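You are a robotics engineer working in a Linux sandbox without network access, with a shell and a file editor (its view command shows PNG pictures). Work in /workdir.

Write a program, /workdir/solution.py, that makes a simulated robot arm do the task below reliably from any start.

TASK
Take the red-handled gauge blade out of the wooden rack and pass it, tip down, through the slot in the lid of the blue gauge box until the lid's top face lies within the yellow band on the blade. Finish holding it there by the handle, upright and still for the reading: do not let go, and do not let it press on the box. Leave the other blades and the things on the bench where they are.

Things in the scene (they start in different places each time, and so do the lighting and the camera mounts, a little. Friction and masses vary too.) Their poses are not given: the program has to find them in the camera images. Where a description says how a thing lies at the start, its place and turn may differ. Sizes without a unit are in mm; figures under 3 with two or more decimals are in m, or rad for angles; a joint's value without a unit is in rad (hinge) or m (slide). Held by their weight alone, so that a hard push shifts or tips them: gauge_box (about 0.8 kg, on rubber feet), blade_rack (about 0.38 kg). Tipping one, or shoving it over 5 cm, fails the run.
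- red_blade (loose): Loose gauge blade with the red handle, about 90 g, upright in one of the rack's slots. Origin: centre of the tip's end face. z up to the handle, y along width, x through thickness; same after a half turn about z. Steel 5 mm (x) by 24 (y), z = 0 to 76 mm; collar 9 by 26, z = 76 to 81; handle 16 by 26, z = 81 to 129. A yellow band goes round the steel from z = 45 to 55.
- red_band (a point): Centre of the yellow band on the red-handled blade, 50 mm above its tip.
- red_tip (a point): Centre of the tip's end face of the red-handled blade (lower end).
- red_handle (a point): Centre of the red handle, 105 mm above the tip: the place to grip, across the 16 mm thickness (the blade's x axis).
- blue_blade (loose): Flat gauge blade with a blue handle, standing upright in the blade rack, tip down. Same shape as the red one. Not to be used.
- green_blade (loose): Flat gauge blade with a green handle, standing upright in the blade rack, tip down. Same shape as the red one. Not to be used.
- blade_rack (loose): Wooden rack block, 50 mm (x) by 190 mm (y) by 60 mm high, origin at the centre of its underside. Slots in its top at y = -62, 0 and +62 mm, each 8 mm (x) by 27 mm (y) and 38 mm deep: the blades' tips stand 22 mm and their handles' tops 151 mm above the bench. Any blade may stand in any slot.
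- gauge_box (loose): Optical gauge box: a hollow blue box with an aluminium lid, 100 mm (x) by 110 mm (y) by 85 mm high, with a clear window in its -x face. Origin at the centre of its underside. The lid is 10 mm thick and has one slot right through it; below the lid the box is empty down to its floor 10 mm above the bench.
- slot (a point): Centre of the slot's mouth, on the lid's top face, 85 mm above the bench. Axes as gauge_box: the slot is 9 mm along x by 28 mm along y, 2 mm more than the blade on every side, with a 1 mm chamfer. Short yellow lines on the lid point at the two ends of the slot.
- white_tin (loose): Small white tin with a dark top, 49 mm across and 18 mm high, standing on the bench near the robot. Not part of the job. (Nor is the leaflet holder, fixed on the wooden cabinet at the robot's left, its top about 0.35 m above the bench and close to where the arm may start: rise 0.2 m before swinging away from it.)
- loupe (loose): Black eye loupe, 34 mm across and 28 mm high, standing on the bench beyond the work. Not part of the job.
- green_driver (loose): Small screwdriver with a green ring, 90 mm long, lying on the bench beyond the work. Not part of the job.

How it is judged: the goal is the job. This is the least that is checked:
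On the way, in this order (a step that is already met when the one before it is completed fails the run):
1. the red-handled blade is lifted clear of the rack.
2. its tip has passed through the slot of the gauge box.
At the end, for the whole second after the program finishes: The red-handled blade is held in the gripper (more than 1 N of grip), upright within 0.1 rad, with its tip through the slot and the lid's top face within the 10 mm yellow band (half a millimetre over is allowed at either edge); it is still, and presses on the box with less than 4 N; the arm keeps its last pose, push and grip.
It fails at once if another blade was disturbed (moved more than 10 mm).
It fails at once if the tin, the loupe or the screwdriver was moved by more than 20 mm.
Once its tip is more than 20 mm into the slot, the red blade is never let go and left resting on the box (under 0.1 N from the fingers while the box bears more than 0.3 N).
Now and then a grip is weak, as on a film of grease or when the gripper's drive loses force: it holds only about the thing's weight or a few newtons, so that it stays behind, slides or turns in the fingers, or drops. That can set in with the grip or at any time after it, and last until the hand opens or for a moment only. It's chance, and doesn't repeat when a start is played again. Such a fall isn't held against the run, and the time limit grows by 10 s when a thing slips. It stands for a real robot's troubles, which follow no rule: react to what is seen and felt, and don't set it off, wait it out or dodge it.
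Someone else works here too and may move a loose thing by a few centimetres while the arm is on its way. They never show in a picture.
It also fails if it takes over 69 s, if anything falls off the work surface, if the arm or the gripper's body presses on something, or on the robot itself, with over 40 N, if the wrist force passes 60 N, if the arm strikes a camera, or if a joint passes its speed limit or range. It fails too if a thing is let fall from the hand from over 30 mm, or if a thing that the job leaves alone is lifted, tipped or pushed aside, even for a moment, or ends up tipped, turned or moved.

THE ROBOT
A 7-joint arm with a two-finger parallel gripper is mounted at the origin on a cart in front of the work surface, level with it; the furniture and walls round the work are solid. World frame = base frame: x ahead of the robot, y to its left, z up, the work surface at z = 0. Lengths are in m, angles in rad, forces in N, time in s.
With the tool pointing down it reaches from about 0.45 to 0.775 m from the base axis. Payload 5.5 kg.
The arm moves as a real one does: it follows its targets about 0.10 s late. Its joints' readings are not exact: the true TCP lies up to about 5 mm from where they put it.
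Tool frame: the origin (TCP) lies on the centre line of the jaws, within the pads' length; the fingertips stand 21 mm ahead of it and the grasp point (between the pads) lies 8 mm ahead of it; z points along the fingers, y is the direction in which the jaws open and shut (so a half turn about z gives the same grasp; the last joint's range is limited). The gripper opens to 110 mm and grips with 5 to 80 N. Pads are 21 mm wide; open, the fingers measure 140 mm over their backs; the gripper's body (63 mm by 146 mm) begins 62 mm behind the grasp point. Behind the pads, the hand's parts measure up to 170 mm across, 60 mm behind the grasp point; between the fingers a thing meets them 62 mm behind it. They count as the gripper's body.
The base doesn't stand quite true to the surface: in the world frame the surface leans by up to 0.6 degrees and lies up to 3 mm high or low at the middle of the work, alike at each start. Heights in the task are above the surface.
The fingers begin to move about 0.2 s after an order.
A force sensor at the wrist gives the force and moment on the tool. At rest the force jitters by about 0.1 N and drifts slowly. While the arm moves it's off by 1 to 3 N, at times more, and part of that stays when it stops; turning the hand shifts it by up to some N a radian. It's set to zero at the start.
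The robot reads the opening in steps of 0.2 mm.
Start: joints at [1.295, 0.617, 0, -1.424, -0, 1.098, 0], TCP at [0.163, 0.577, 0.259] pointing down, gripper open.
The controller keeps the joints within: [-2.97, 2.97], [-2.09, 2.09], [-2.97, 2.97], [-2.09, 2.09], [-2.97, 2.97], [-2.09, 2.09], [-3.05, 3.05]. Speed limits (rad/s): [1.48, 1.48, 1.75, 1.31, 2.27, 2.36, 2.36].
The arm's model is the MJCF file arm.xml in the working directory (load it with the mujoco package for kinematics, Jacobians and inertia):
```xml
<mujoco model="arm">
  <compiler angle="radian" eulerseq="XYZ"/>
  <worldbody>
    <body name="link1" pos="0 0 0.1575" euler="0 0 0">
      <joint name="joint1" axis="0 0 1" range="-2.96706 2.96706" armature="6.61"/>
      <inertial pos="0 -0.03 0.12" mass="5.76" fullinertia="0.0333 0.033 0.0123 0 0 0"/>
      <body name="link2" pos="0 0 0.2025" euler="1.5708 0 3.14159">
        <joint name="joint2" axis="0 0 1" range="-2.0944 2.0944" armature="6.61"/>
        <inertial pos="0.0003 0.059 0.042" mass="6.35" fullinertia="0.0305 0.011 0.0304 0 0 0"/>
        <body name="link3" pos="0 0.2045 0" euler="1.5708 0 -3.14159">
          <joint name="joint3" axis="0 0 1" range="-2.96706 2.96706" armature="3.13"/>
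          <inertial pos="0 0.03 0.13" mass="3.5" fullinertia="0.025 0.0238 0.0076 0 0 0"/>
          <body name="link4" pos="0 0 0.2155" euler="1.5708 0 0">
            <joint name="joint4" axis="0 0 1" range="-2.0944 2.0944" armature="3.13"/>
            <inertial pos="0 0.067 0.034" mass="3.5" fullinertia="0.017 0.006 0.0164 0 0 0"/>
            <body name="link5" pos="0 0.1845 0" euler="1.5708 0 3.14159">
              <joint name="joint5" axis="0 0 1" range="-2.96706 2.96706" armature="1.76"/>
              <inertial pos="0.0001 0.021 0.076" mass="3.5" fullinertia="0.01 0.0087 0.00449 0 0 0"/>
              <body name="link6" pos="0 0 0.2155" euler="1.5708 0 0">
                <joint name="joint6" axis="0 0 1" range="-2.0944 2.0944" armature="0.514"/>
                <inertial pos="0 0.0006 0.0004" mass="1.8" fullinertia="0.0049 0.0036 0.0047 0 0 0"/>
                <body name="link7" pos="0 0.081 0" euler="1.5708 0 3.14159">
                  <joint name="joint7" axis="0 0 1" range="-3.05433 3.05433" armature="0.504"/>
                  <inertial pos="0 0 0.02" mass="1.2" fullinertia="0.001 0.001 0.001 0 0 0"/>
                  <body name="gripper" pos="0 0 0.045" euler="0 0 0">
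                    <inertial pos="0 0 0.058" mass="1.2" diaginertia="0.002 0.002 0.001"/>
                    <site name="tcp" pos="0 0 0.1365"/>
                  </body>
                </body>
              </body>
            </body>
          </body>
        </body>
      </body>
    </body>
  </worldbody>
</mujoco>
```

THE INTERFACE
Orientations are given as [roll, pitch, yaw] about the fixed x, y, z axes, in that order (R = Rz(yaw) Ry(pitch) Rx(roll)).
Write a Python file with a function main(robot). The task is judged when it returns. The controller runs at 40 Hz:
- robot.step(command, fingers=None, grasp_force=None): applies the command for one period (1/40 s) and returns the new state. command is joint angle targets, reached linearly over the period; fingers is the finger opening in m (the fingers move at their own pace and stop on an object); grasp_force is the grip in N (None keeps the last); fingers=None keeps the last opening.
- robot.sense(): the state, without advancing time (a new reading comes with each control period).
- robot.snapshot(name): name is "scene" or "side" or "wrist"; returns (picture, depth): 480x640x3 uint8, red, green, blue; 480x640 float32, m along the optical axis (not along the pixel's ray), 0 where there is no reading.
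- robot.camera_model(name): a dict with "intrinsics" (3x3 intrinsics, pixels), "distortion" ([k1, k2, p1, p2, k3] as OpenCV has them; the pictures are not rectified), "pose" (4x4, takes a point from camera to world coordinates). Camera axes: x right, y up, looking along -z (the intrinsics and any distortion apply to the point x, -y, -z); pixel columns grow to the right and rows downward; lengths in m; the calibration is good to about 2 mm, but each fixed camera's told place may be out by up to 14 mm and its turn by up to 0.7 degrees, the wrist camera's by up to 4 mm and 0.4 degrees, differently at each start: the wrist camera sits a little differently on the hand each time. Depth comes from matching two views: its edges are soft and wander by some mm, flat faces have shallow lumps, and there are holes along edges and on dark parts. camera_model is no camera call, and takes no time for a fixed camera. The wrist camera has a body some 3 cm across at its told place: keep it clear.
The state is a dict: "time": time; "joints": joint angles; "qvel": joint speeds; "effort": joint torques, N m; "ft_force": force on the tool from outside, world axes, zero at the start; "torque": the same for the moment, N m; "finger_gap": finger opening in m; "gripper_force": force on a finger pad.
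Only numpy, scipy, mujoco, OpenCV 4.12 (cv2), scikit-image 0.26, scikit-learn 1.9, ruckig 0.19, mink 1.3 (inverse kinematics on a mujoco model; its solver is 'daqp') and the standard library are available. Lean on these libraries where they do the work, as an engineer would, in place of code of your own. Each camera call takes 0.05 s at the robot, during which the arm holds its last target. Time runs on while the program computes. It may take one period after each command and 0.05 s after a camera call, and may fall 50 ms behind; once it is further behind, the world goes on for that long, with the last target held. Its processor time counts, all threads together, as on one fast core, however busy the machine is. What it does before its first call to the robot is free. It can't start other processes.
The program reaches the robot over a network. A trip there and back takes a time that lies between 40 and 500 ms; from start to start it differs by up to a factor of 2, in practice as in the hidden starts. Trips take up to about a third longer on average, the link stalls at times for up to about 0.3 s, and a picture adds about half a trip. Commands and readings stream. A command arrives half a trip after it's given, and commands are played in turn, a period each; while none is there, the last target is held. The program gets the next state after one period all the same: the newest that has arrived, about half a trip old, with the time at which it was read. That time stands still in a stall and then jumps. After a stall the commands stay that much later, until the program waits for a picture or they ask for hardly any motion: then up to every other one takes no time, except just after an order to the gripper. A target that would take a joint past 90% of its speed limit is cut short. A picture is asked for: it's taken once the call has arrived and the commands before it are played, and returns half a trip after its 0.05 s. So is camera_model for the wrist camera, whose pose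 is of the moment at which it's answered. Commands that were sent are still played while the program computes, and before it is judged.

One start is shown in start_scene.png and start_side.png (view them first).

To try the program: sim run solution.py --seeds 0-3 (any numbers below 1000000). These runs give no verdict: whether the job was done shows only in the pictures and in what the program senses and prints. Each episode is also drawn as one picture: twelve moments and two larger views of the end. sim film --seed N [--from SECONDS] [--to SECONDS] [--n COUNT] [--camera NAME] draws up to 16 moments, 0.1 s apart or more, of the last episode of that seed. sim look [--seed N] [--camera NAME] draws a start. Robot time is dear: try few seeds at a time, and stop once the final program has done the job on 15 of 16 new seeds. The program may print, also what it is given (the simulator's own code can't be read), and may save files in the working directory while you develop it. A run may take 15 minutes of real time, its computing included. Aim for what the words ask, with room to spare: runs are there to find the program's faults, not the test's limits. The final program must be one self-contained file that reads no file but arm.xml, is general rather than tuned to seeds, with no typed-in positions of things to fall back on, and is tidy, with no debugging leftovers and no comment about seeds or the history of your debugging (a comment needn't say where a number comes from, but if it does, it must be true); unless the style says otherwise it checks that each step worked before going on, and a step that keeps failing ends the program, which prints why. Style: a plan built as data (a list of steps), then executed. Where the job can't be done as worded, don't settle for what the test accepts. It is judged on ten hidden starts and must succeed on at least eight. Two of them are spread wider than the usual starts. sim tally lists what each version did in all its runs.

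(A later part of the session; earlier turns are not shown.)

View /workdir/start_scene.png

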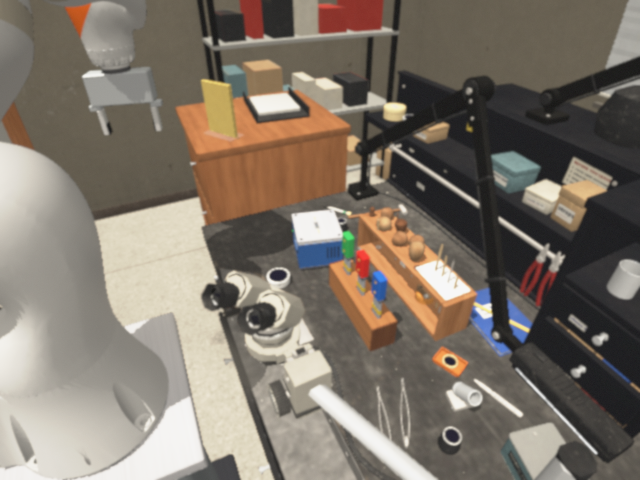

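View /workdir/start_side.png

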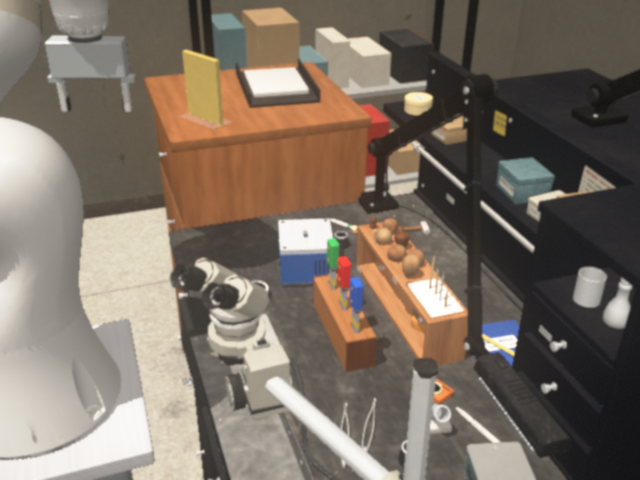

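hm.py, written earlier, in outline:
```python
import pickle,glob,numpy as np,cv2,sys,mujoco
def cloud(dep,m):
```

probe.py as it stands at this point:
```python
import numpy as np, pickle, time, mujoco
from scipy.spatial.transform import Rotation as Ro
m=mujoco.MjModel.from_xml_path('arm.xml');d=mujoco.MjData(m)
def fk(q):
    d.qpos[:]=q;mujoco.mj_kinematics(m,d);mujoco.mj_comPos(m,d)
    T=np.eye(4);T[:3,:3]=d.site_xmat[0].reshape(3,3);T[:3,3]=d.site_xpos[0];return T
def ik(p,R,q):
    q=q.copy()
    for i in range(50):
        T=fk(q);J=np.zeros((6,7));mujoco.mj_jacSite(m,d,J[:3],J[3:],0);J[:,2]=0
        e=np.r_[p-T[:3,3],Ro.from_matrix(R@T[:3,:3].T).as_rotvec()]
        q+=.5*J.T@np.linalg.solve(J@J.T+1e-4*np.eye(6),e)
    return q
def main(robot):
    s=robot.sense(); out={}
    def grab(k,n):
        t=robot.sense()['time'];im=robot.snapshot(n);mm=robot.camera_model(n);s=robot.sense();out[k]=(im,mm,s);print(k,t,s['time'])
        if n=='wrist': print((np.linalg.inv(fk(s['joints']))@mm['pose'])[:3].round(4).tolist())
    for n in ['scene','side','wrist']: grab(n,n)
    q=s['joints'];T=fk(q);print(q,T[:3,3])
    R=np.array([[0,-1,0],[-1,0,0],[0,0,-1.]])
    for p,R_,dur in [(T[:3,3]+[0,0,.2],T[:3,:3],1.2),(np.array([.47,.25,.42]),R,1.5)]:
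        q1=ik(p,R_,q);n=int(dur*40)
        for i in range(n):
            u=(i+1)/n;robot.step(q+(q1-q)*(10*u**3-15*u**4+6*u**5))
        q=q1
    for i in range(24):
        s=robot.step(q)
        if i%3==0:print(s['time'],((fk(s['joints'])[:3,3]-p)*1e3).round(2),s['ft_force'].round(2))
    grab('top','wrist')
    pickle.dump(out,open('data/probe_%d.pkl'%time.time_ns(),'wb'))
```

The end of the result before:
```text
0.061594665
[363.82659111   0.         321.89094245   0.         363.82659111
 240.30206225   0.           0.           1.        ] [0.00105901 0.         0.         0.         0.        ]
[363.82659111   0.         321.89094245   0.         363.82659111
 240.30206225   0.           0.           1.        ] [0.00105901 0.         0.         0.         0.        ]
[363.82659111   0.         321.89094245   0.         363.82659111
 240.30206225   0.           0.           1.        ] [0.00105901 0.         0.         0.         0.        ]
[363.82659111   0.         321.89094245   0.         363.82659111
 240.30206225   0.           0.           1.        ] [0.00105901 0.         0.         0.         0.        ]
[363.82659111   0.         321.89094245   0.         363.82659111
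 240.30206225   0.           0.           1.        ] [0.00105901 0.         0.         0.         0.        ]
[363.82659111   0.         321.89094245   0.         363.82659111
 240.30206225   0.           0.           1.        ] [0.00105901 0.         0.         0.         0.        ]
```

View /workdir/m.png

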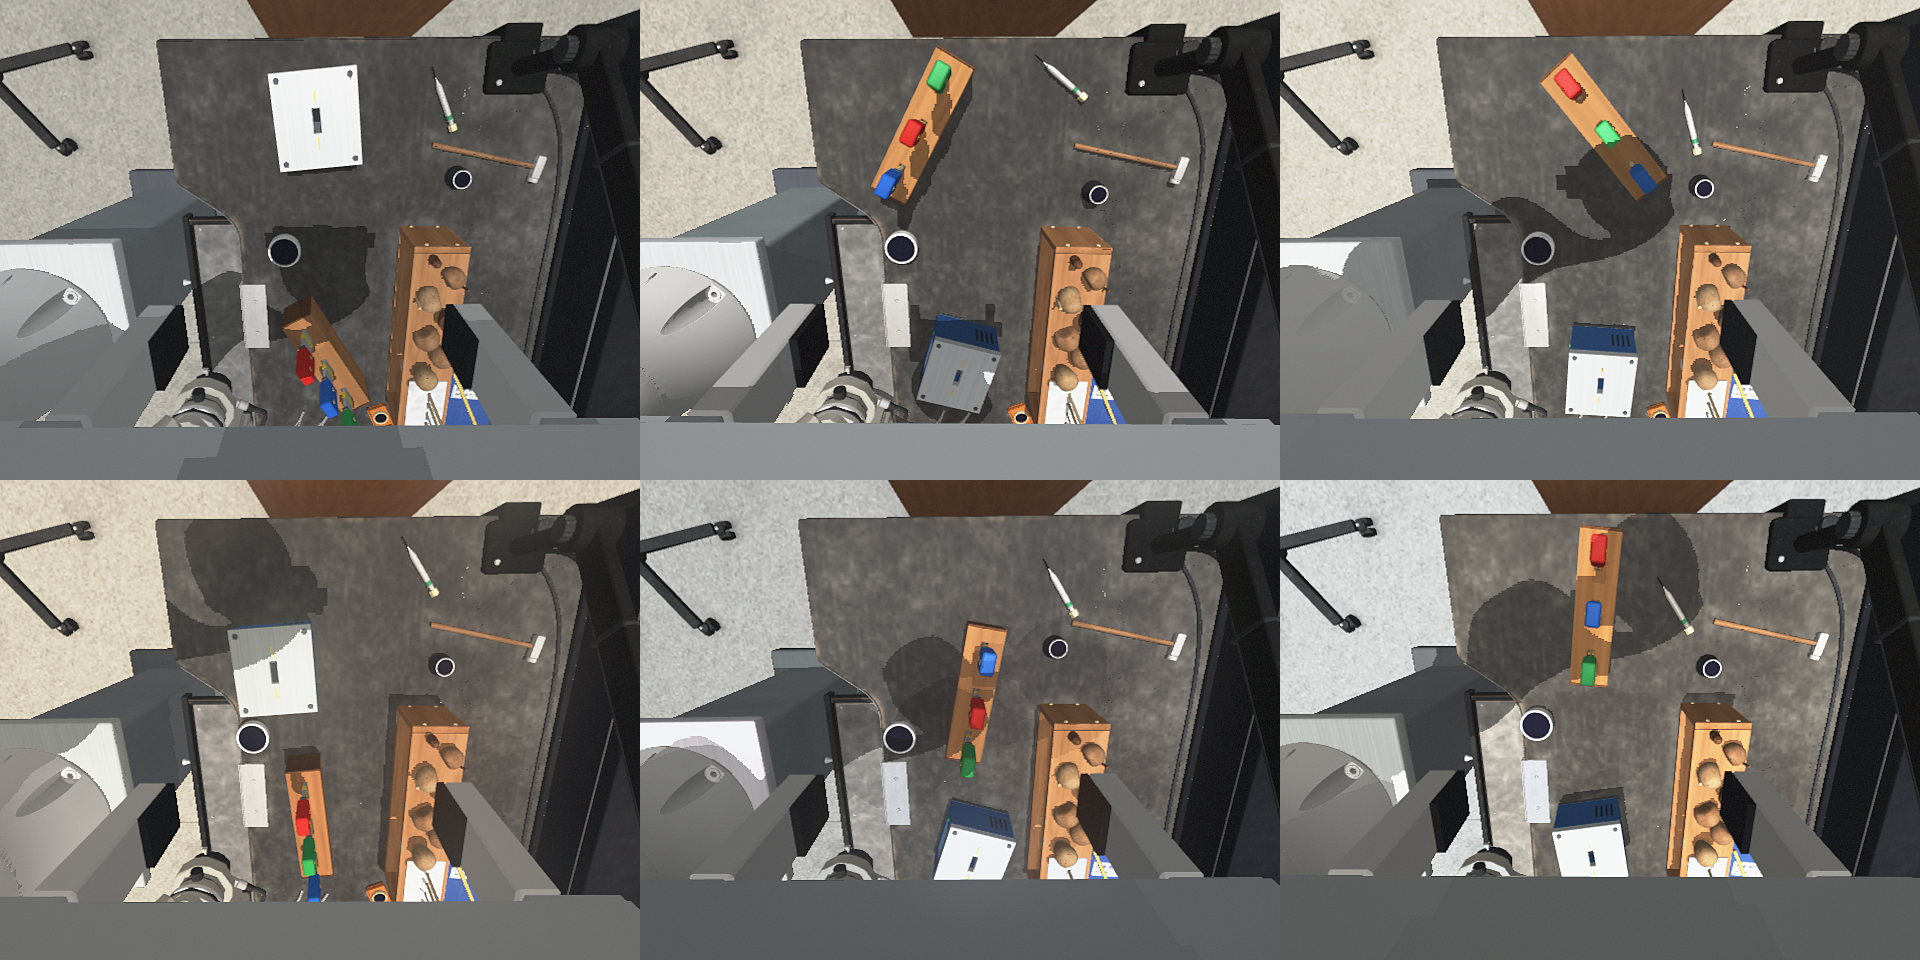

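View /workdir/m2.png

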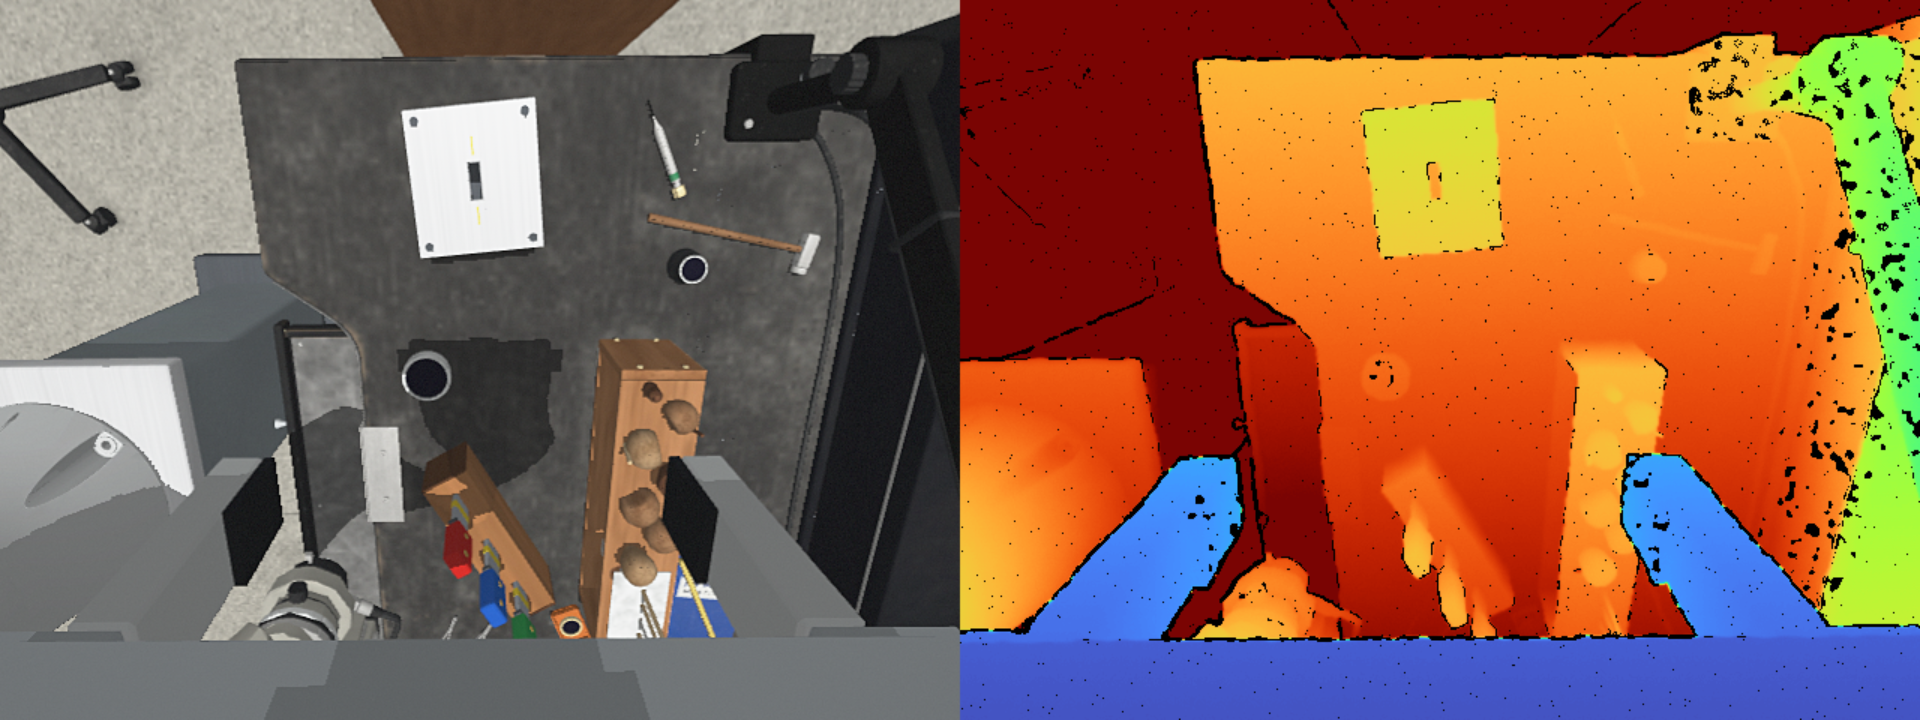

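```bash
cd /workdir; cat > a.py <<'E'
import pickle,glob,cv2,numpy as np
from hm import cloud
from probe import fk
np.set_printoptions(linewidth=200,precision=2,suppress=True)
O=[pickle.load(open(f,'rb')) for f in sorted(glob.glob('data/probe*'))]
ims=[]
for o in O:
  for k in ('wrist','top'):
    (rgb,d),m,s=o[k]
    X=np.linalg.inv(fk(s['joints']))@m['pose']
    P=cloud(d,{**m,'pose':X})*1e3
    ok=(d>0)&(d<.2)
    ok=cv2.erode(ok.astype(np.uint8),np.ones((3,3)))>0
    Q=P[ok]
    r=[]
    for sg in (1,-1):
        f=Q[(Q[:,1]*sg>45)&(Q[:,2]>-30)&(Q[:,2]<10)]
        fr=f[(abs(f[:,1])>62)&(abs(f[:,1])<67)]
        inn=f[(f[:,0]>-3)&(f[:,0]<5)&(f[:,2]>0)]
        a=Q[(Q[:,1]*sg>45)&(Q[:,2]>0)]
        r+=[np.median(fr[:,0]),np.median(inn[:,1]),np.percentile(a[:,2],99)]
    b=Q[(abs(Q[:,1])<30)]
    print(k,np.array(r),np.median(b[:,0]),np.percentile(b[:,2],98),s['finger_gap'])
  im=np.zeros((400,1000,3),np.uint8);c=rgb[ok][:,::-1]
  for ax,x0 in (((1,2),300),((0,2),850)):
    u=(Q[:,ax[0]]*3+x0).astype(int).clip(0,999);v=(Q[:,ax[1]]*3+270).astype(int).clip(0,399);im[v,u]=np.maximum(c,90)
  ims.append(im)
  W=cloud(d,m);g=(d>0)&(abs(W[...,2])<.012)&(W[...,0]>.35)&(W[...,0]<.7)
  A=np.c_[W[g][:,:2]-[.5,.15],np.ones(g.sum())];co=np.linalg.lstsq(A,W[g][:,2],rcond=None)[0];print('  bench',co*1e3,np.std(A@co-W[g][:,2])*1e3)
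cv2.imwrite('m.png',np.vstack([np.hstack(ims[:2]),np.hstack(ims[2:4])]))
E
python a.py
```

View /workdir/m.png

```text
wrist [ -9.09  54.97  17.62  -9.45 -54.89 110.23] -22.867662498402282 -58.23250798023687 0.110432
top [ -9.11  55.02  17.91  -9.41 -54.92  18.42] -22.865006274107188 -58.34310978504676 0.110432
  bench [-7.64 -1.25  2.26] 2.224891857691018
wrist [ -8.41  55.88  20.47  -8.22 -54.12 110.39] -21.87239371508292 -56.70199869826497 0.110432
top [ -8.45  55.83  20.44  -8.32 -54.07  19.7 ] -21.871209340555325 -56.72637290958441 0.110432
  bench [0.35 0.06 0.73] 2.283407496224029
wrist [-11.38  56.47  18.42 -11.55 -53.97 109.96] -25.176625359909664 -58.66518269427013 0.110432
top [-11.35  56.41  18.1  -11.54 -53.83  18.32] -25.17428869578884 -58.65108854332124 0.110432
  bench [-5.6  -2.05  1.45] 2.20912785729141
wrist [ -7.56  59.32  18.71  -9.66 -50.9  110.69] -23.28357732218614 -57.66739434321283 0.110432
top [ -6.16  59.26  18.83  -9.67 -51.01  18.9 ] -23.291282834472952 -57.69845533765493 0.110432
  bench [-4.08 -1.31  0.41] 2.269650768999417
wrist [-11.47  56.5   22.89 -12.06 -53.9  113.87] -25.484245072351023 -54.23364880902353 0.110432
top [-11.51  56.56  23.05 -12.01 -53.97  22.64] -25.489510538110483 -54.198259954507186 0.110432
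  bench [-2.63 -2.5  -2.71] 2.656173328424476
wrist [-14.3   55.15  21.48 -14.03 -54.51 111.22] -27.64640102492266 -55.813631394781986 0.110432
top [-14.31  55.22  21.75 -14.03 -54.5   21.22] -27.64389184507774 -55.766653529002554 0.110432
  bench [-2.52  0.02  0.26] 2.2554755717795842
```

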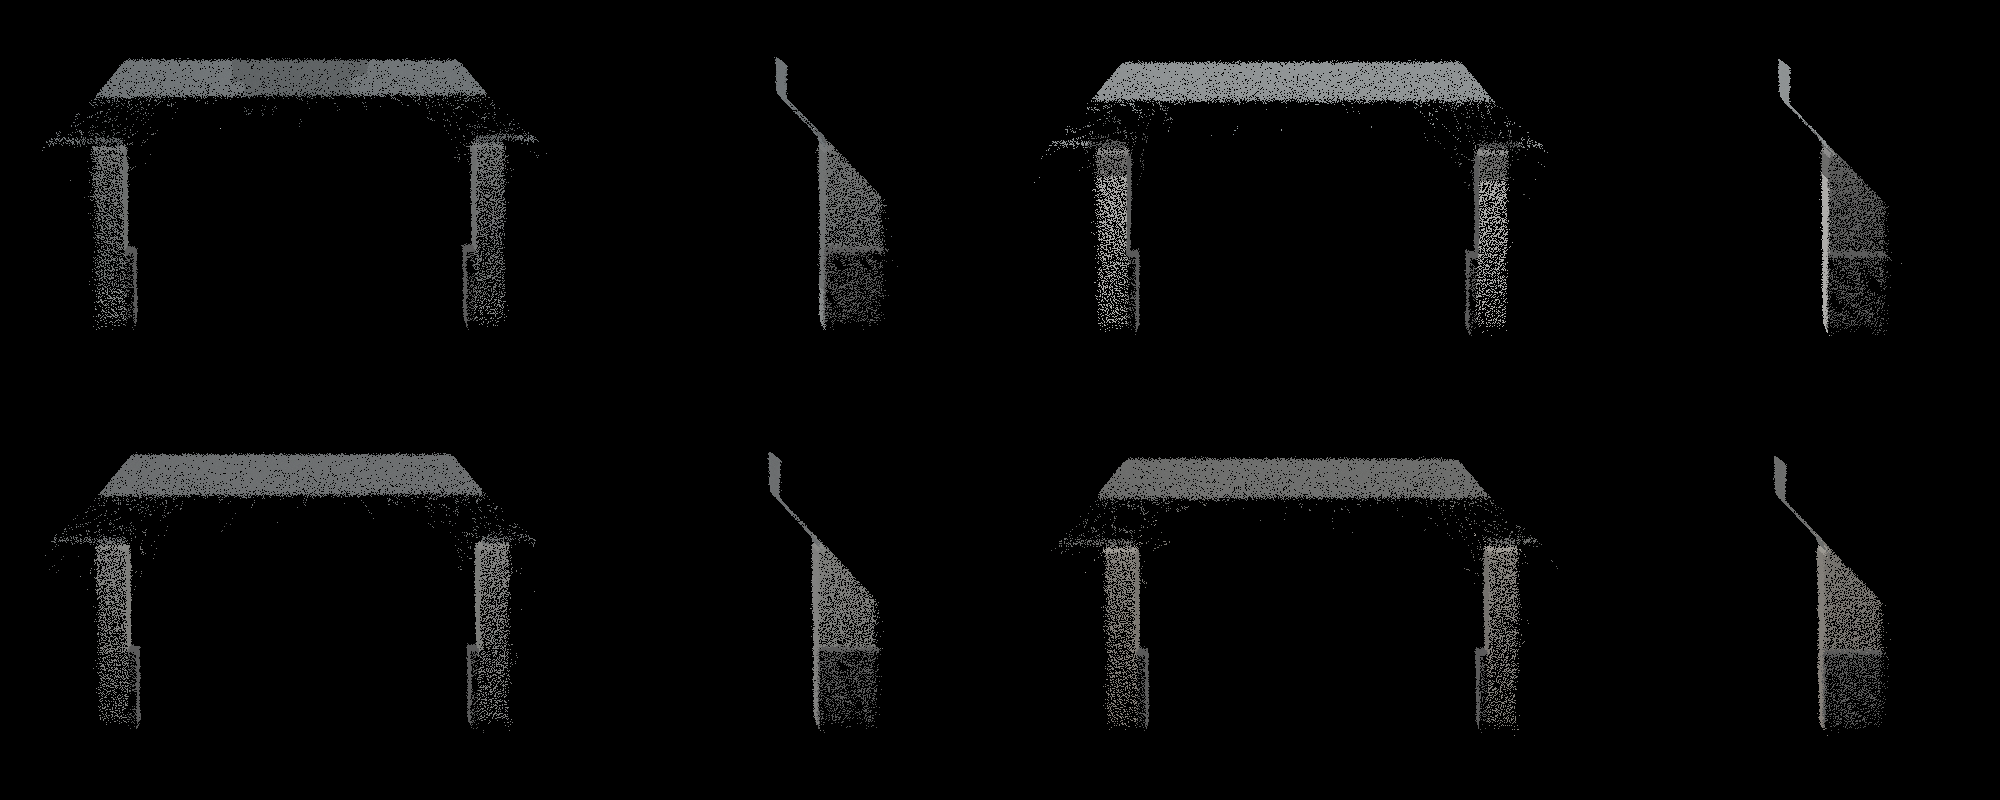

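```bash
cd /workdir; cat > v0.py <<'E'
import cv2, mink, mujoco, numpy as np, ruckig, pickle, time
from scipy.spatial.transform import Rotation
DT=1/40
def pose(p,R):
    T=np.eye(4);T[:3,:3]=R;T[:3,3]=p;return T
def down(p,yaw):
    c,s=np.cos(yaw),np.sin(yaw)
    return pose(p,np.array([[s,-c,0],[-c,-s,0],[0,0,-1.]]))
class Arm:
    def __init__(s):
        s.model=mujoco.MjModel.from_xml_path('arm.xml');s.data=mujoco.MjData(s.model)
        s.cfg=mink.Configuration(s.model)
        s.task=mink.FrameTask('tcp','site',1.,0.5)
        s.post=mink.PostureTask(s.model,cost=np.array([0,0,.02,0,0,0,0])+1e-5);s.post.set_target(np.zeros(7))
        s.lim=[mink.ConfigurationLimit(s.model)]
    def fk(s,q):
        s.data.qpos[:]=q;mujoco.mj_kinematics(s.model,s.data);return pose(s.data.site_xpos[0],s.data.site_xmat[0].reshape(3,3))
    def ik(s,T,q):
        s.cfg.update(q);s.task.set_target(mink.SE3.from_matrix(T))
        for _ in range(3):
            s.cfg.integrate_inplace(mink.solve_ik(s.cfg,[s.task,s.post],1.,'daqp',damping=1e-8,limits=s.lim),1.)
        return s.cfg.q.copy()
def main(robot):
    A=Arm();st=robot.sense();q=st['joints'].copy();T=A.fk(q);log=[];shots=[]
    def move(G,v=.25):
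        nonlocal q,T
        dp=G[:3,3]-T[:3,3];rv=Rotation.from_matrix(G[:3,:3]@T[:3,:3].T).as_rotvec()
        L=max(np.linalg.norm(dp),np.linalg.norm(rv)*.25,1e-5)
        i=ruckig.InputParameter(1);i.target_position=[L];i.max_velocity=[v];i.max_acceleration=[.8];i.max_jerk=[5.]
        tr=ruckig.Trajectory(1);ruckig.Ruckig(1).calculate(i,tr);T0=T
        for t in np.arange(DT,tr.duration+DT,DT):
            u=tr.at_time(min(t,tr.duration))[0][0]/L
            T=pose(T0[:3,3]+u*dp,Rotation.from_rotvec(u*rv).as_matrix()@T0[:3,:3]);q=A.ik(T,q);log.append(robot.step(q))
    def hold(n,**k):
        for _ in range(n):log.append(robot.step(q,**k))
    cam=robot.camera_model('wrist');X=np.linalg.inv(T)@cam['pose']
    u,v=np.meshgrid(np.arange(640.),np.arange(480.))
    n=cv2.undistortPoints(np.stack([u,v],-1).reshape(-1,1,2),cam['intrinsics'],cam['distortion']).reshape(480,640,2);rays=np.dstack([n[...,0],-n[...,1],-np.ones((480,640))]).astype(np.float32)
    def look(name):
        hold(10);rgb,d=robot.snapshot('wrist');s=robot.sense();F=A.fk(s['joints']);shots.append((name,rgb,d,s));C=F@X
        print(name,round(s['time'],2),((F-T)[:3,3]*1e3).round(2),s['ft_force'].round(1),s['finger_gap'],s['gripper_force'])
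        return rgb,d,(rays*d[...,None])@C[:3,:3].T+C[:3,3]
    move(pose(T[:3,3]+[0,0,.2],T[:3,:3]));move(down([.47,.2,.43],0))
    rgb,d,W=look('survey')
    P=((rays*d[...,None])@X[:3,:3].T+X[:3,3])[(d>0)&(d<.19)]
    f=P[(abs(P[:,1])>.04)&(P[:,2]>0)&(P[:,2]<.03)]
    x=np.median(P[(abs(P[:,1])>.061)&(abs(P[:,1])<.066)&(abs(P[:,2]+.01)<.02),0]);g=f[abs(f[:,0]-x-.011)<.004]
    y=(np.median(g[g[:,1]>0,1])+np.median(g[g[:,1]<0,1]))/2
    e=np.array([x+.0105,y,np.percentile(f[:,2],99)-.02]);print('cal',e*1e3);X[:3,3]-=e
    def rect(mask,W):
        n,l,stt,_=cv2.connectedComponentsWithStats(mask.astype(np.uint8));k=1+np.argmax(stt[1:,4]);P=W[l==k]
        c,(w,h),a=cv2.minAreaRect((P[:,:2]*1e3).astype(np.float32));a=np.radians(a)+(np.pi/2 if w>h else 0)
        return np.r_[np.array(c)/1e3,np.median(P[:,2])],(a+np.pi/2)%np.pi-np.pi/2,(w,h)
    def red(rgb,d,W):
        r=rgb.astype(int);m=(r[...,0]>1.9*r[...,1]+10)&(r[...,0]>1.9*r[...,2])&(d>0)&(W[...,2]>.1)&(W[...,2]<.17)&(W[...,0]<.6)&(abs(W[...,1]-.1)<.4)&(r[...,1]-r[...,2]<.12*r[...,0])
        z=np.percentile(W[m][:,2],90);return rect(m&(W[...,2]>z-.004),W)
    rgb,d,W=look('survey')
    ws=(d>0)&(W[...,0]>.33)&(W[...,0]<.585)
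    h=red(rgb,d,W);rack=rect(ws&(abs(W[...,2]-.06)<.007)&(rgb[...,0]>1.3*rgb[...,2].astype(int)),W);box=rect(ws&(abs(W[...,2]-.085)<.007),W);print(h,rack,box)
    yaw=rack[1];hold(1,fingers=.05)
    move(down(h[0]+[0,0,.07],yaw));rgb,d,W=look('pre');h=red(rgb,d,W);print(h)
    move(down(h[0]+[0,0,.03],yaw));look('pre2');move(down(h[0]+[0,0,-.016],yaw),.08);look('at')
    hold(50,fingers=0,grasp_force=25);look('grip')
    move(down(h[0]+[0,0,.04],yaw),.08);look('lift');move(down(h[0]+[0,0,.14],yaw));look('lift2')
    by=(box[1]+np.pi/4)%(np.pi/2)-np.pi/4
    move(down([*box[0][:2],T[2,3]],by));look('box0')
    move(down(box[0]+[0,0,.113+.04],by));look('box1')
    move(down(box[0]+[0,0,.113+.012],by));look('box2')
    pickle.dump(dict(cam=cam,X=X,shots=shots,log=log),open('data/v0_%d.pkl'%time.time_ns(),'wb'))
E
sim run v0.py --seeds 0-3
```

```text
seed 0: ran (18.55 s)
  peaks (forces smoothed over 0.04 s; joint_speed as a share of its limit): {'wrist_N': 2.87, 'joint_speed': 0.41}
  printed:
    survey 4.17 [-0. -0. -0.] [-0.7  0.1 -0.1] 0.110432 0.0
    cal [1.24442931 0.02202368 6.89909369]
    survey 4.59 [-0.  0.  0.] [-0.4  0.3 -0.1] 0.110432 0.0
    (array([0.44916553, 0.02262488, 0.15894664]), np.float64(0.4744105564491852), (14.588315963745117, 24.494176864624023)) (array([ 0.48006583, -0.03654736,  0.06290073]), np.float64(0.5345035214453056), (55.0467414855957, 204.567626953125)) (array([ 0.34438113, -0.13894586,  0.08490165]), np.float64(0.2892684297047172), (16.834552764892578, 81.11390686035156))
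    pre 6.59 [0. 0. 0.] [-1.1  0.1 -0.1] 0.049980000000000004 0.0
    (array([0.44867957, 0.02362025, 0.15801362]), np.float64(0.5612738497493774), (14.509592056274414, 25.29724884033203))
    pre2 7.67 [0. 0. 0.] [-1.1 -0.2  0. ] 0.049980000000000004 0.0
    at 8.95 [ 0. -0.  0.] [-1.3 -0.   0. ] 0.049980000000000004 0.0
    grip 10.63 [ 0.    0.01 -0.  ] [-1.1 -0.2  0.2] 0.015946000000000002 24.94451254606247
    lift 12.03 [-0.02 -0.01 -0.02] [-1.1 -0.3 -1.2] 0.015946000000000002 24.944696724414825
    lift2 13.36 [-0.02  0.   -0.03] [-1.2  0.  -1. ] 0.015946000000000002 24.944697618484497
    box0 15.03 [-0.02  0.01 -0.02] [-0.7 -0.1 -0.9] 0.015946000000000002 24.944728016853333
    box1 16.2 [ 9.32 -3.76  3.76] [-0.9  0.1 -1. ] 0.015946000000000002 24.944778084754944
    box2 17.22 [15.87 -6.4   5.1 ] [-0.8 -0.  -0.9] 0.015946000000000002 24.944757521152496
seed 1: ran (18.11 s)
  peaks (forces smoothed over 0.04 s; joint_speed as a share of its limit): {'wrist_N': 2.78, 'joint_speed': 0.41}
  printed:
    survey 4.15 [-0. -0. -0.] [ 0.3  0.3 -0. ] 0.110432 0.0
    cal [4.13633361 4.05661949 3.76850257]
    survey 4.55 [-0.  0. -0.] [0.1 0.4 0. ] 0.110432 0.0
    (array([0.45144595, 0.06897479, 0.15415521]), np.float64(0.11434928789057386), (13.665287017822266, 23.159473419189453)) (array([0.45700266, 0.00302293, 0.06324201]), np.float64(0.11560868012531555), (52.178382873535156, 198.57058715820312)) (array([0.41402548, 0.24820915, 0.08954107]), np.float64(0.07320071930873229), (102.14264678955078, 112.4109115600586))
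    pre 6.44 [ 0. -0.  0.] [ 0.2  0.5 -0.1] 0.049980000000000004 0.0
    (array([0.45041904, 0.07024805, 0.15410838]), np.float64(0.11739990562974612), (14.979625701904297, 26.076265335083008))
    pre2 7.49 [-0. -0. -0.] [ 0.2  0.3 -0.1] 0.049980000000000004 0.0
    at 8.76 [-0. -0. -0.] [0.2 0.4 0.3] 0.049980000000000004 0.0
    grip 10.41 [ 0. -0.  0.] [0.2 0.5 0.5] 0.015946000000000002 24.98630315065384
    lift 11.78 [-0.02 -0.   -0.02] [ 0.4  0.2 -1.1] 0.015946000000000002 24.986355006694794
    lift2 13.09 [-0.02 -0.01 -0.03] [ 0.5  0.5 -1.1] 0.015946000000000002 24.9863263964653
    box0 14.7 [-0.02 -0.02 -0.03] [ 0.5  0.4 -0.9] 0.015946000000000002 24.986351430416107
    box1 15.81 [-0.02 -0.01 -0.03] [ 0.3  0.5 -0.8] 0.015946000000000002 24.986365735530853
    box2 16.77 [-0.02 -0.01 -0.02] [ 0.3  0.3 -0.9] 0.015946000000000002 24.986311197280884
seed 2: ran (18.48 s)
  peaks (forces smoothed over 0.04 s; joint_speed as a share of its limit): {'wrist_N': 1.89, 'joint_speed': 0.37}; upsets: ['gauge_box was moved 19 mm at 16.7 s']
  printed:
    survey 4.09 [ 0. -0.  0.] [0.1 0.  0.3] 0.110432 0.0
    cal [2.18100963 0.8103644  6.13468297]
    survey 4.45 [0. 0. 0.] [0.  0.1 0.2] 0.110432 0.0
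    (array([0.42014462, 0.3200993 , 0.1572813 ]), np.float64(-0.4824400870043153), (22.658552169799805, 14.596234321594238)) (array([0.4185282 , 0.32107162, 0.0660547 ]), np.float64(-0.49308008134945425), (196.667724609375, 52.487464904785156)) (array([ 0.4664006 , -0.03825526,  0.09052833]), np.float64(-0.2741049230900243), (121.41988372802734, 102.17762756347656))
    pre 6.29 [-0.  0. -0.] [-0.2  0.   0.2] 0.049980000000000004 0.0
    (array([0.42152985, 0.32225256, 0.15808215]), np.float64(-0.5123409944592883), (25.97625160217285, 14.506962776184082))
    pre2 7.31 [-0. -0.  0.] [-0.  -0.   0.3] 0.049980000000000004 0.0
    at 8.53 [-0.  0. -0.] [-0.3  0.   0.1] 0.049980000000000004 0.0
    grip 10.17 [ 0.02 -0.    0.01] [ 0.1 -0.2  0.2] 0.015946000000000002 2.3049387708306313
    lift 11.51 [ 0. -0.  0.] [-0.2 -0.1  0.2] 0.000476 0.0
    lift2 12.78 [-0.    0.01  0.  ] [ 0.  -0.1 -0.2] 0.000476 0.0
    box0 15.08 [-0.  0. -0.] [-0.3 -0.  -0. ] 0.000476 0.0
    box1 16.18 [-0.  0. -0.] [ 0.  -0.1  0.2] 0.000476 0.0
    box2 17.17 [-0.  0. -0.] [-0.1 -0.1  0.1] 0.000476 0.0
seed 3: ran (18.78 s)
  peaks (forces smoothed over 0.04 s; joint_speed as a share of its limit): {'wrist_N': 2.91, 'joint_speed': 0.37}; upsets: ['gauge_box was moved 25 mm at 14.5 s']
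  printed:
    survey 4.09 [ 0. -0. -0.] [-0.1  0.3 -0. ] 0.110432 0.0
    cal [-0.95426874  1.29449401  4.75012661]
    survey 4.46 [-0.  0. -0.] [-0.5  0.1 -0.3] 0.110432 0.0
    (array([0.43906558, 0.36368777, 0.15724973]), np.float64(0.640630324437395), (14.387680053710938, 25.210241317749023)) (array([0.47705347, 0.31741272, 0.06545065]), np.float64(0.6923123609207726), (51.29459762573242, 196.57676696777344)) (array([ 0.47051913, -0.05457334,  0.09051126]), np.float64(-0.09159449884525905), (121.41788482666016, 101.78015899658203))
    pre 6.38 [-0.01  0.   -0.01] [-0.4  0.1 -0.2] 0.049980000000000004 0.0
    (array([0.44330457, 0.36621436, 0.15874736]), np.float64(0.7098169858707268), (15.105758666992188, 25.643081665039062))
    pre2 7.43 [-0.  0.  0.] [-0.2  0.1 -0.2] 0.049980000000000004 0.0
    at 8.64 [-0. -0.  0.] [-0.6 -0.1 -0.1] 0.049980000000000004 0.0
    grip 10.27 [-0.   -0.01  0.01] [-0.6 -0.1  0.2] 0.015946000000000002 24.99166041612625
    lift 11.62 [-0.02 -0.02 -0.04] [-0.5  0.2 -1.5] 0.015946000000000002 24.991354644298553
    lift2 12.89 [-0.02 -0.01 -0.03] [-0.3 -0.2 -1.5] 0.015946000000000002 24.991272389888763
    box0 15.44 [-0.02  0.01 -0.03] [-0.2 -0.1 -1.3] 0.015946000000000002 24.991378784179688
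    box1 16.53 [-0.03  0.01 -0.03] [-0.1  0.  -1.1] 0.015946000000000002 24.991349279880524
    box2 17.47 [-0.03  0.01 -0.03] [-0.1  0.2 -1. ] 0.015946000000000002 24.99134659767151
seed 0 drawn, picture: /workdir/pics/film_11_0.png
seed 1 drawn, picture: /workdir/pics/film_11_1.png
seed 2 drawn, picture: /workdir/pics/film_11_2.png
seed 3 drawn, picture: /workdir/pics/film_11_3.png
4 run
```

```bash
cd /workdir; cat > a.py <<'E'
import pickle,glob,cv2,numpy as np
O=[pickle.load(open(f,'rb')) for f in sorted(glob.glob('data/v0*'))]
print([o['shots'][-1][3]['time'] for o in O])
rows=[np.hstack([s[1][60:440,130:510,::-1] for s in o['shots'] if s[0] in('pre','at','lift2','box1','box2')]) for o in O]
cv2.imwrite('m.png',np.vstack(rows))
rows=[np.hstack([cv2.resize(s[1][190:420,260:380,::-1],None,fx=4,fy=4,interpolation=cv2.INTER_CUBIC) for s in o['shots'] if s[0] in('box1','box2')]) for o in O if o['shots'][-1][3]['finger_gap']>.01]
cv2.imwrite('m2.png',np.hstack(rows))
E
python a.py
```

View /workdir/m.png

View /workdir/m2.png

View /workdir/pics/film_11_2.png

```text
[16.775, 17.4667, 17.2167, 17.1667]
```

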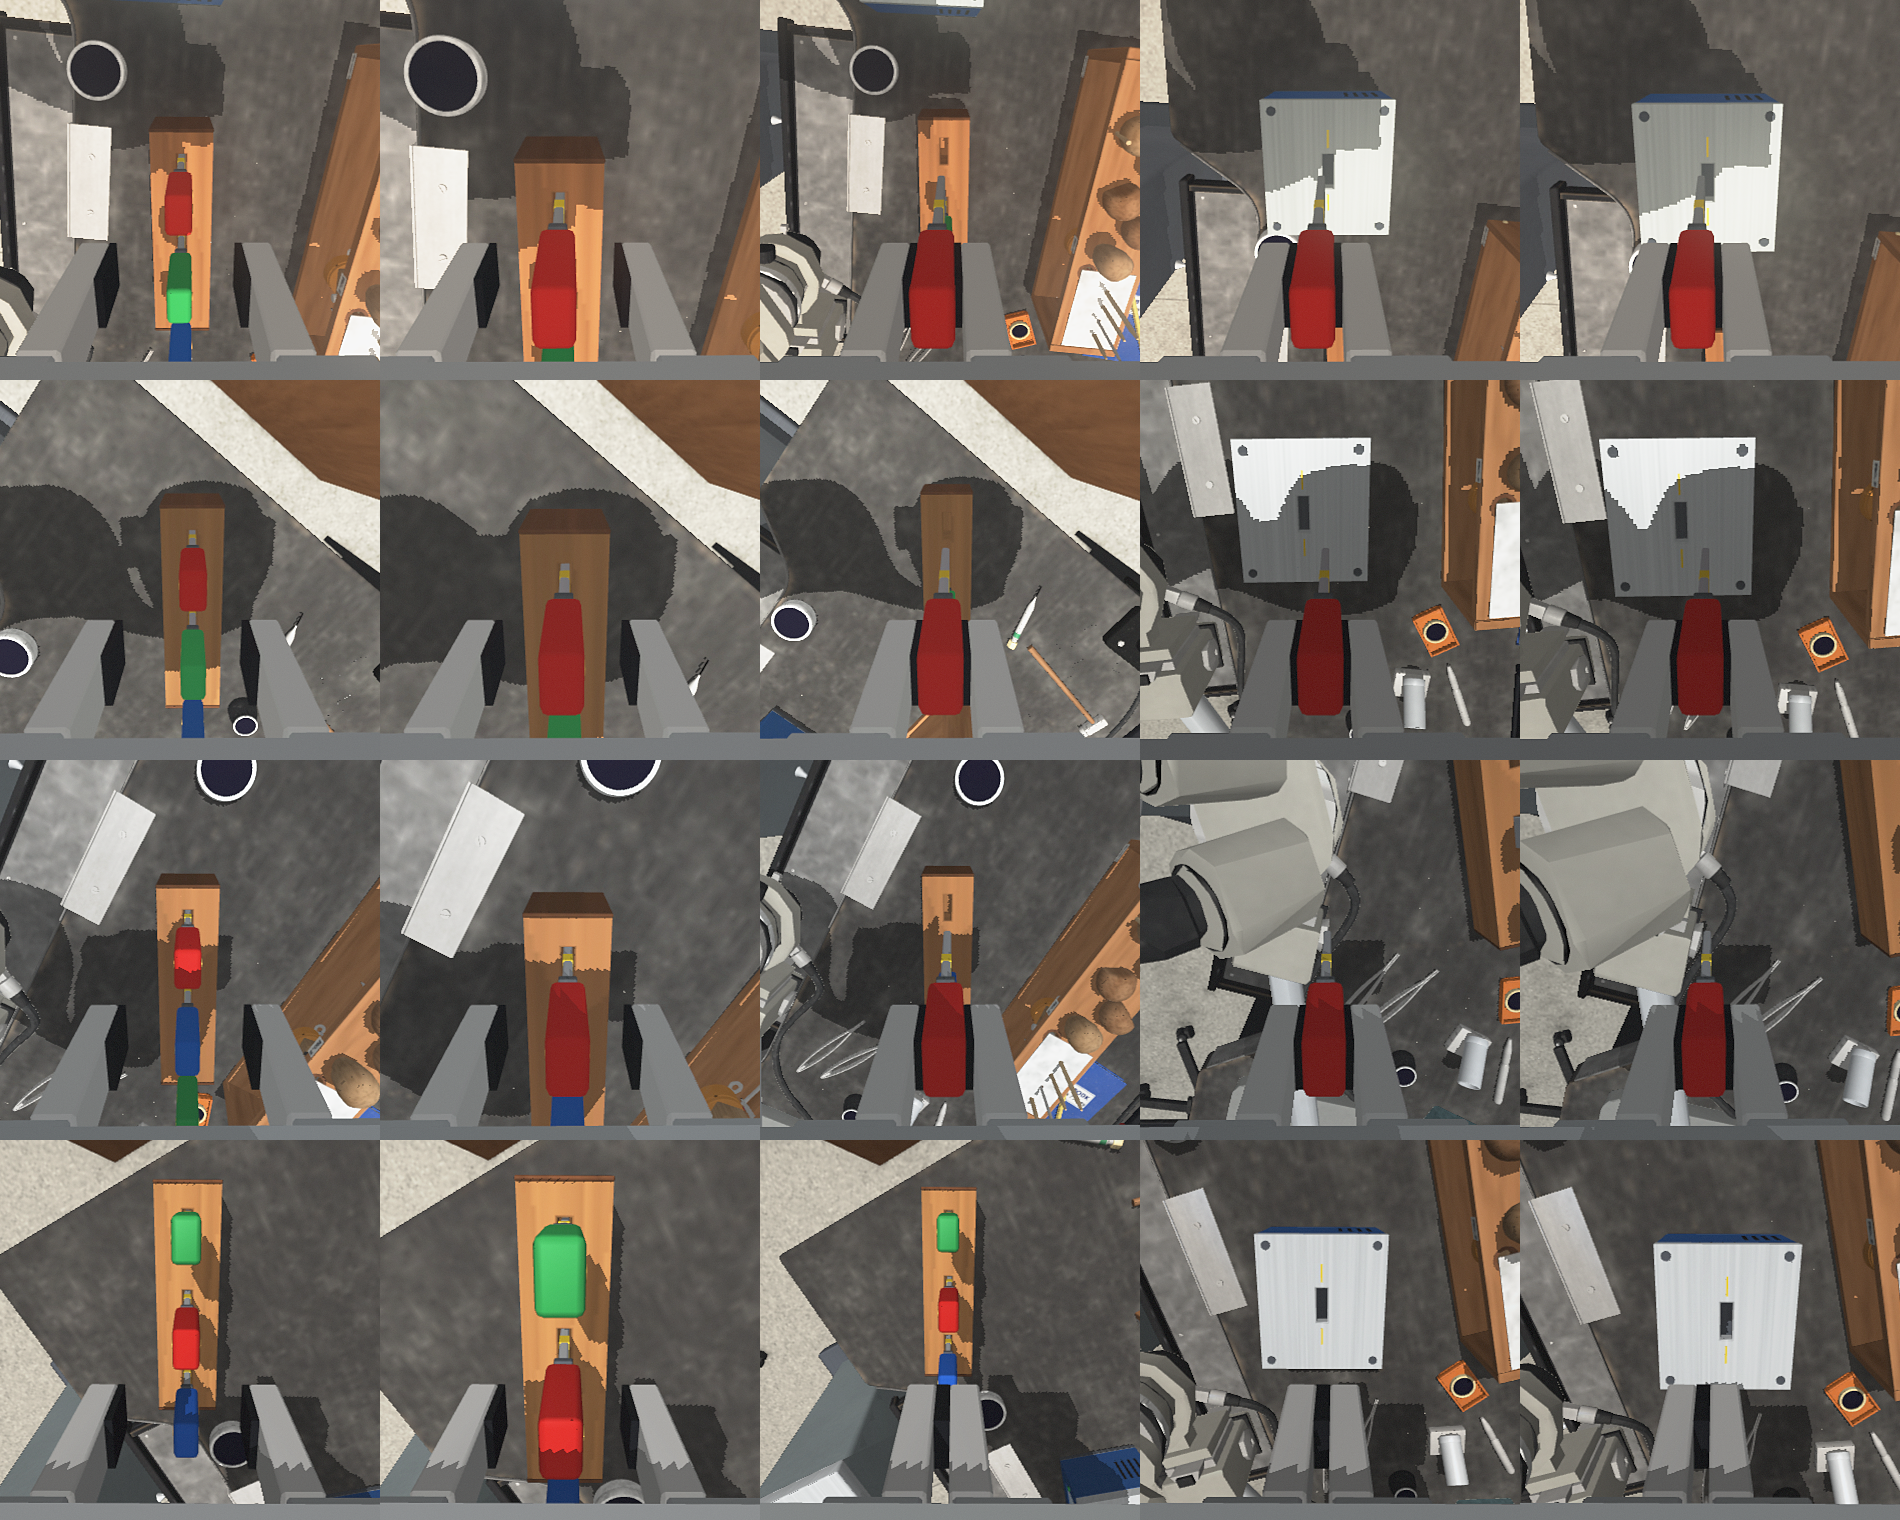

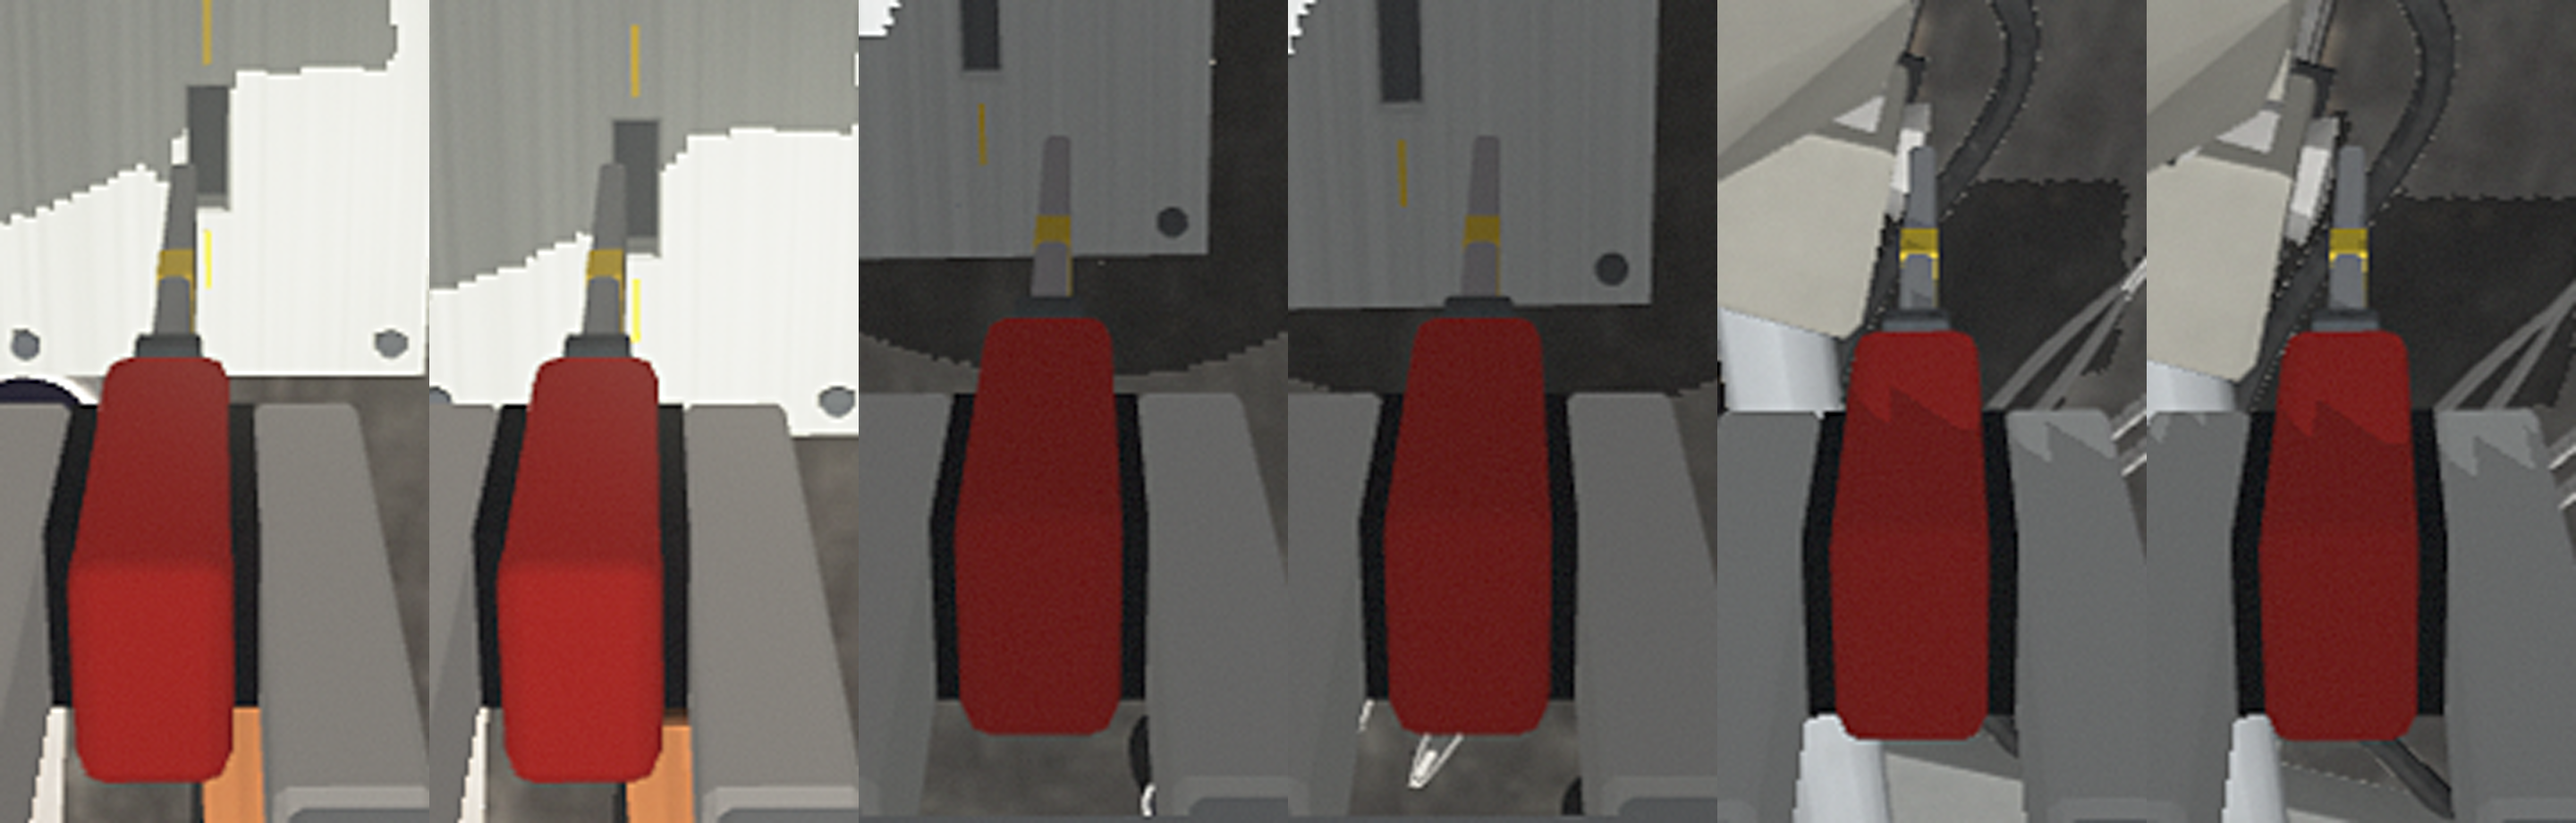

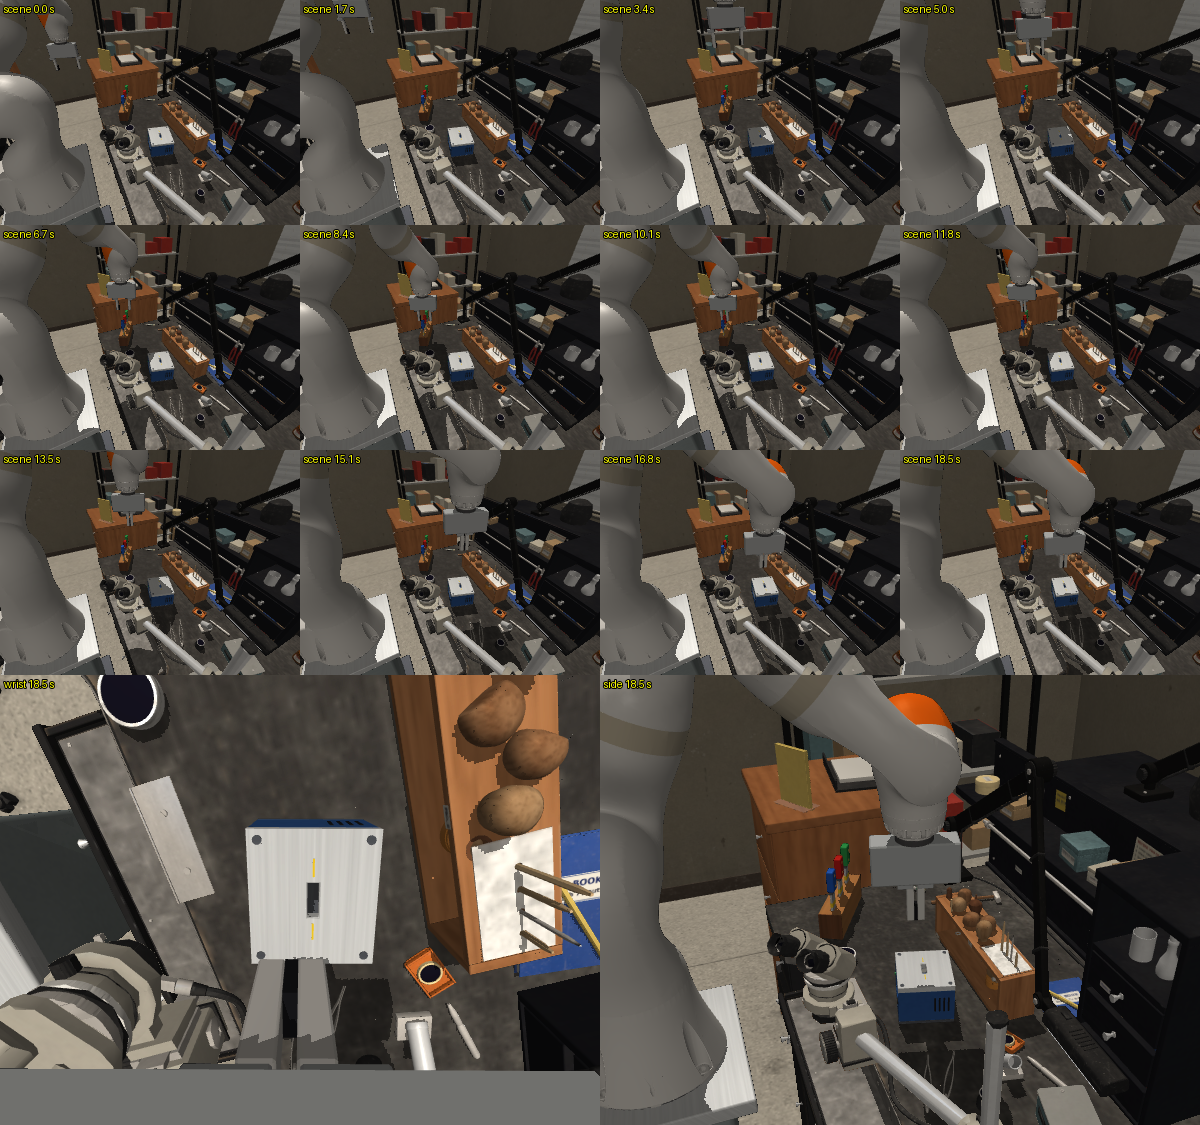

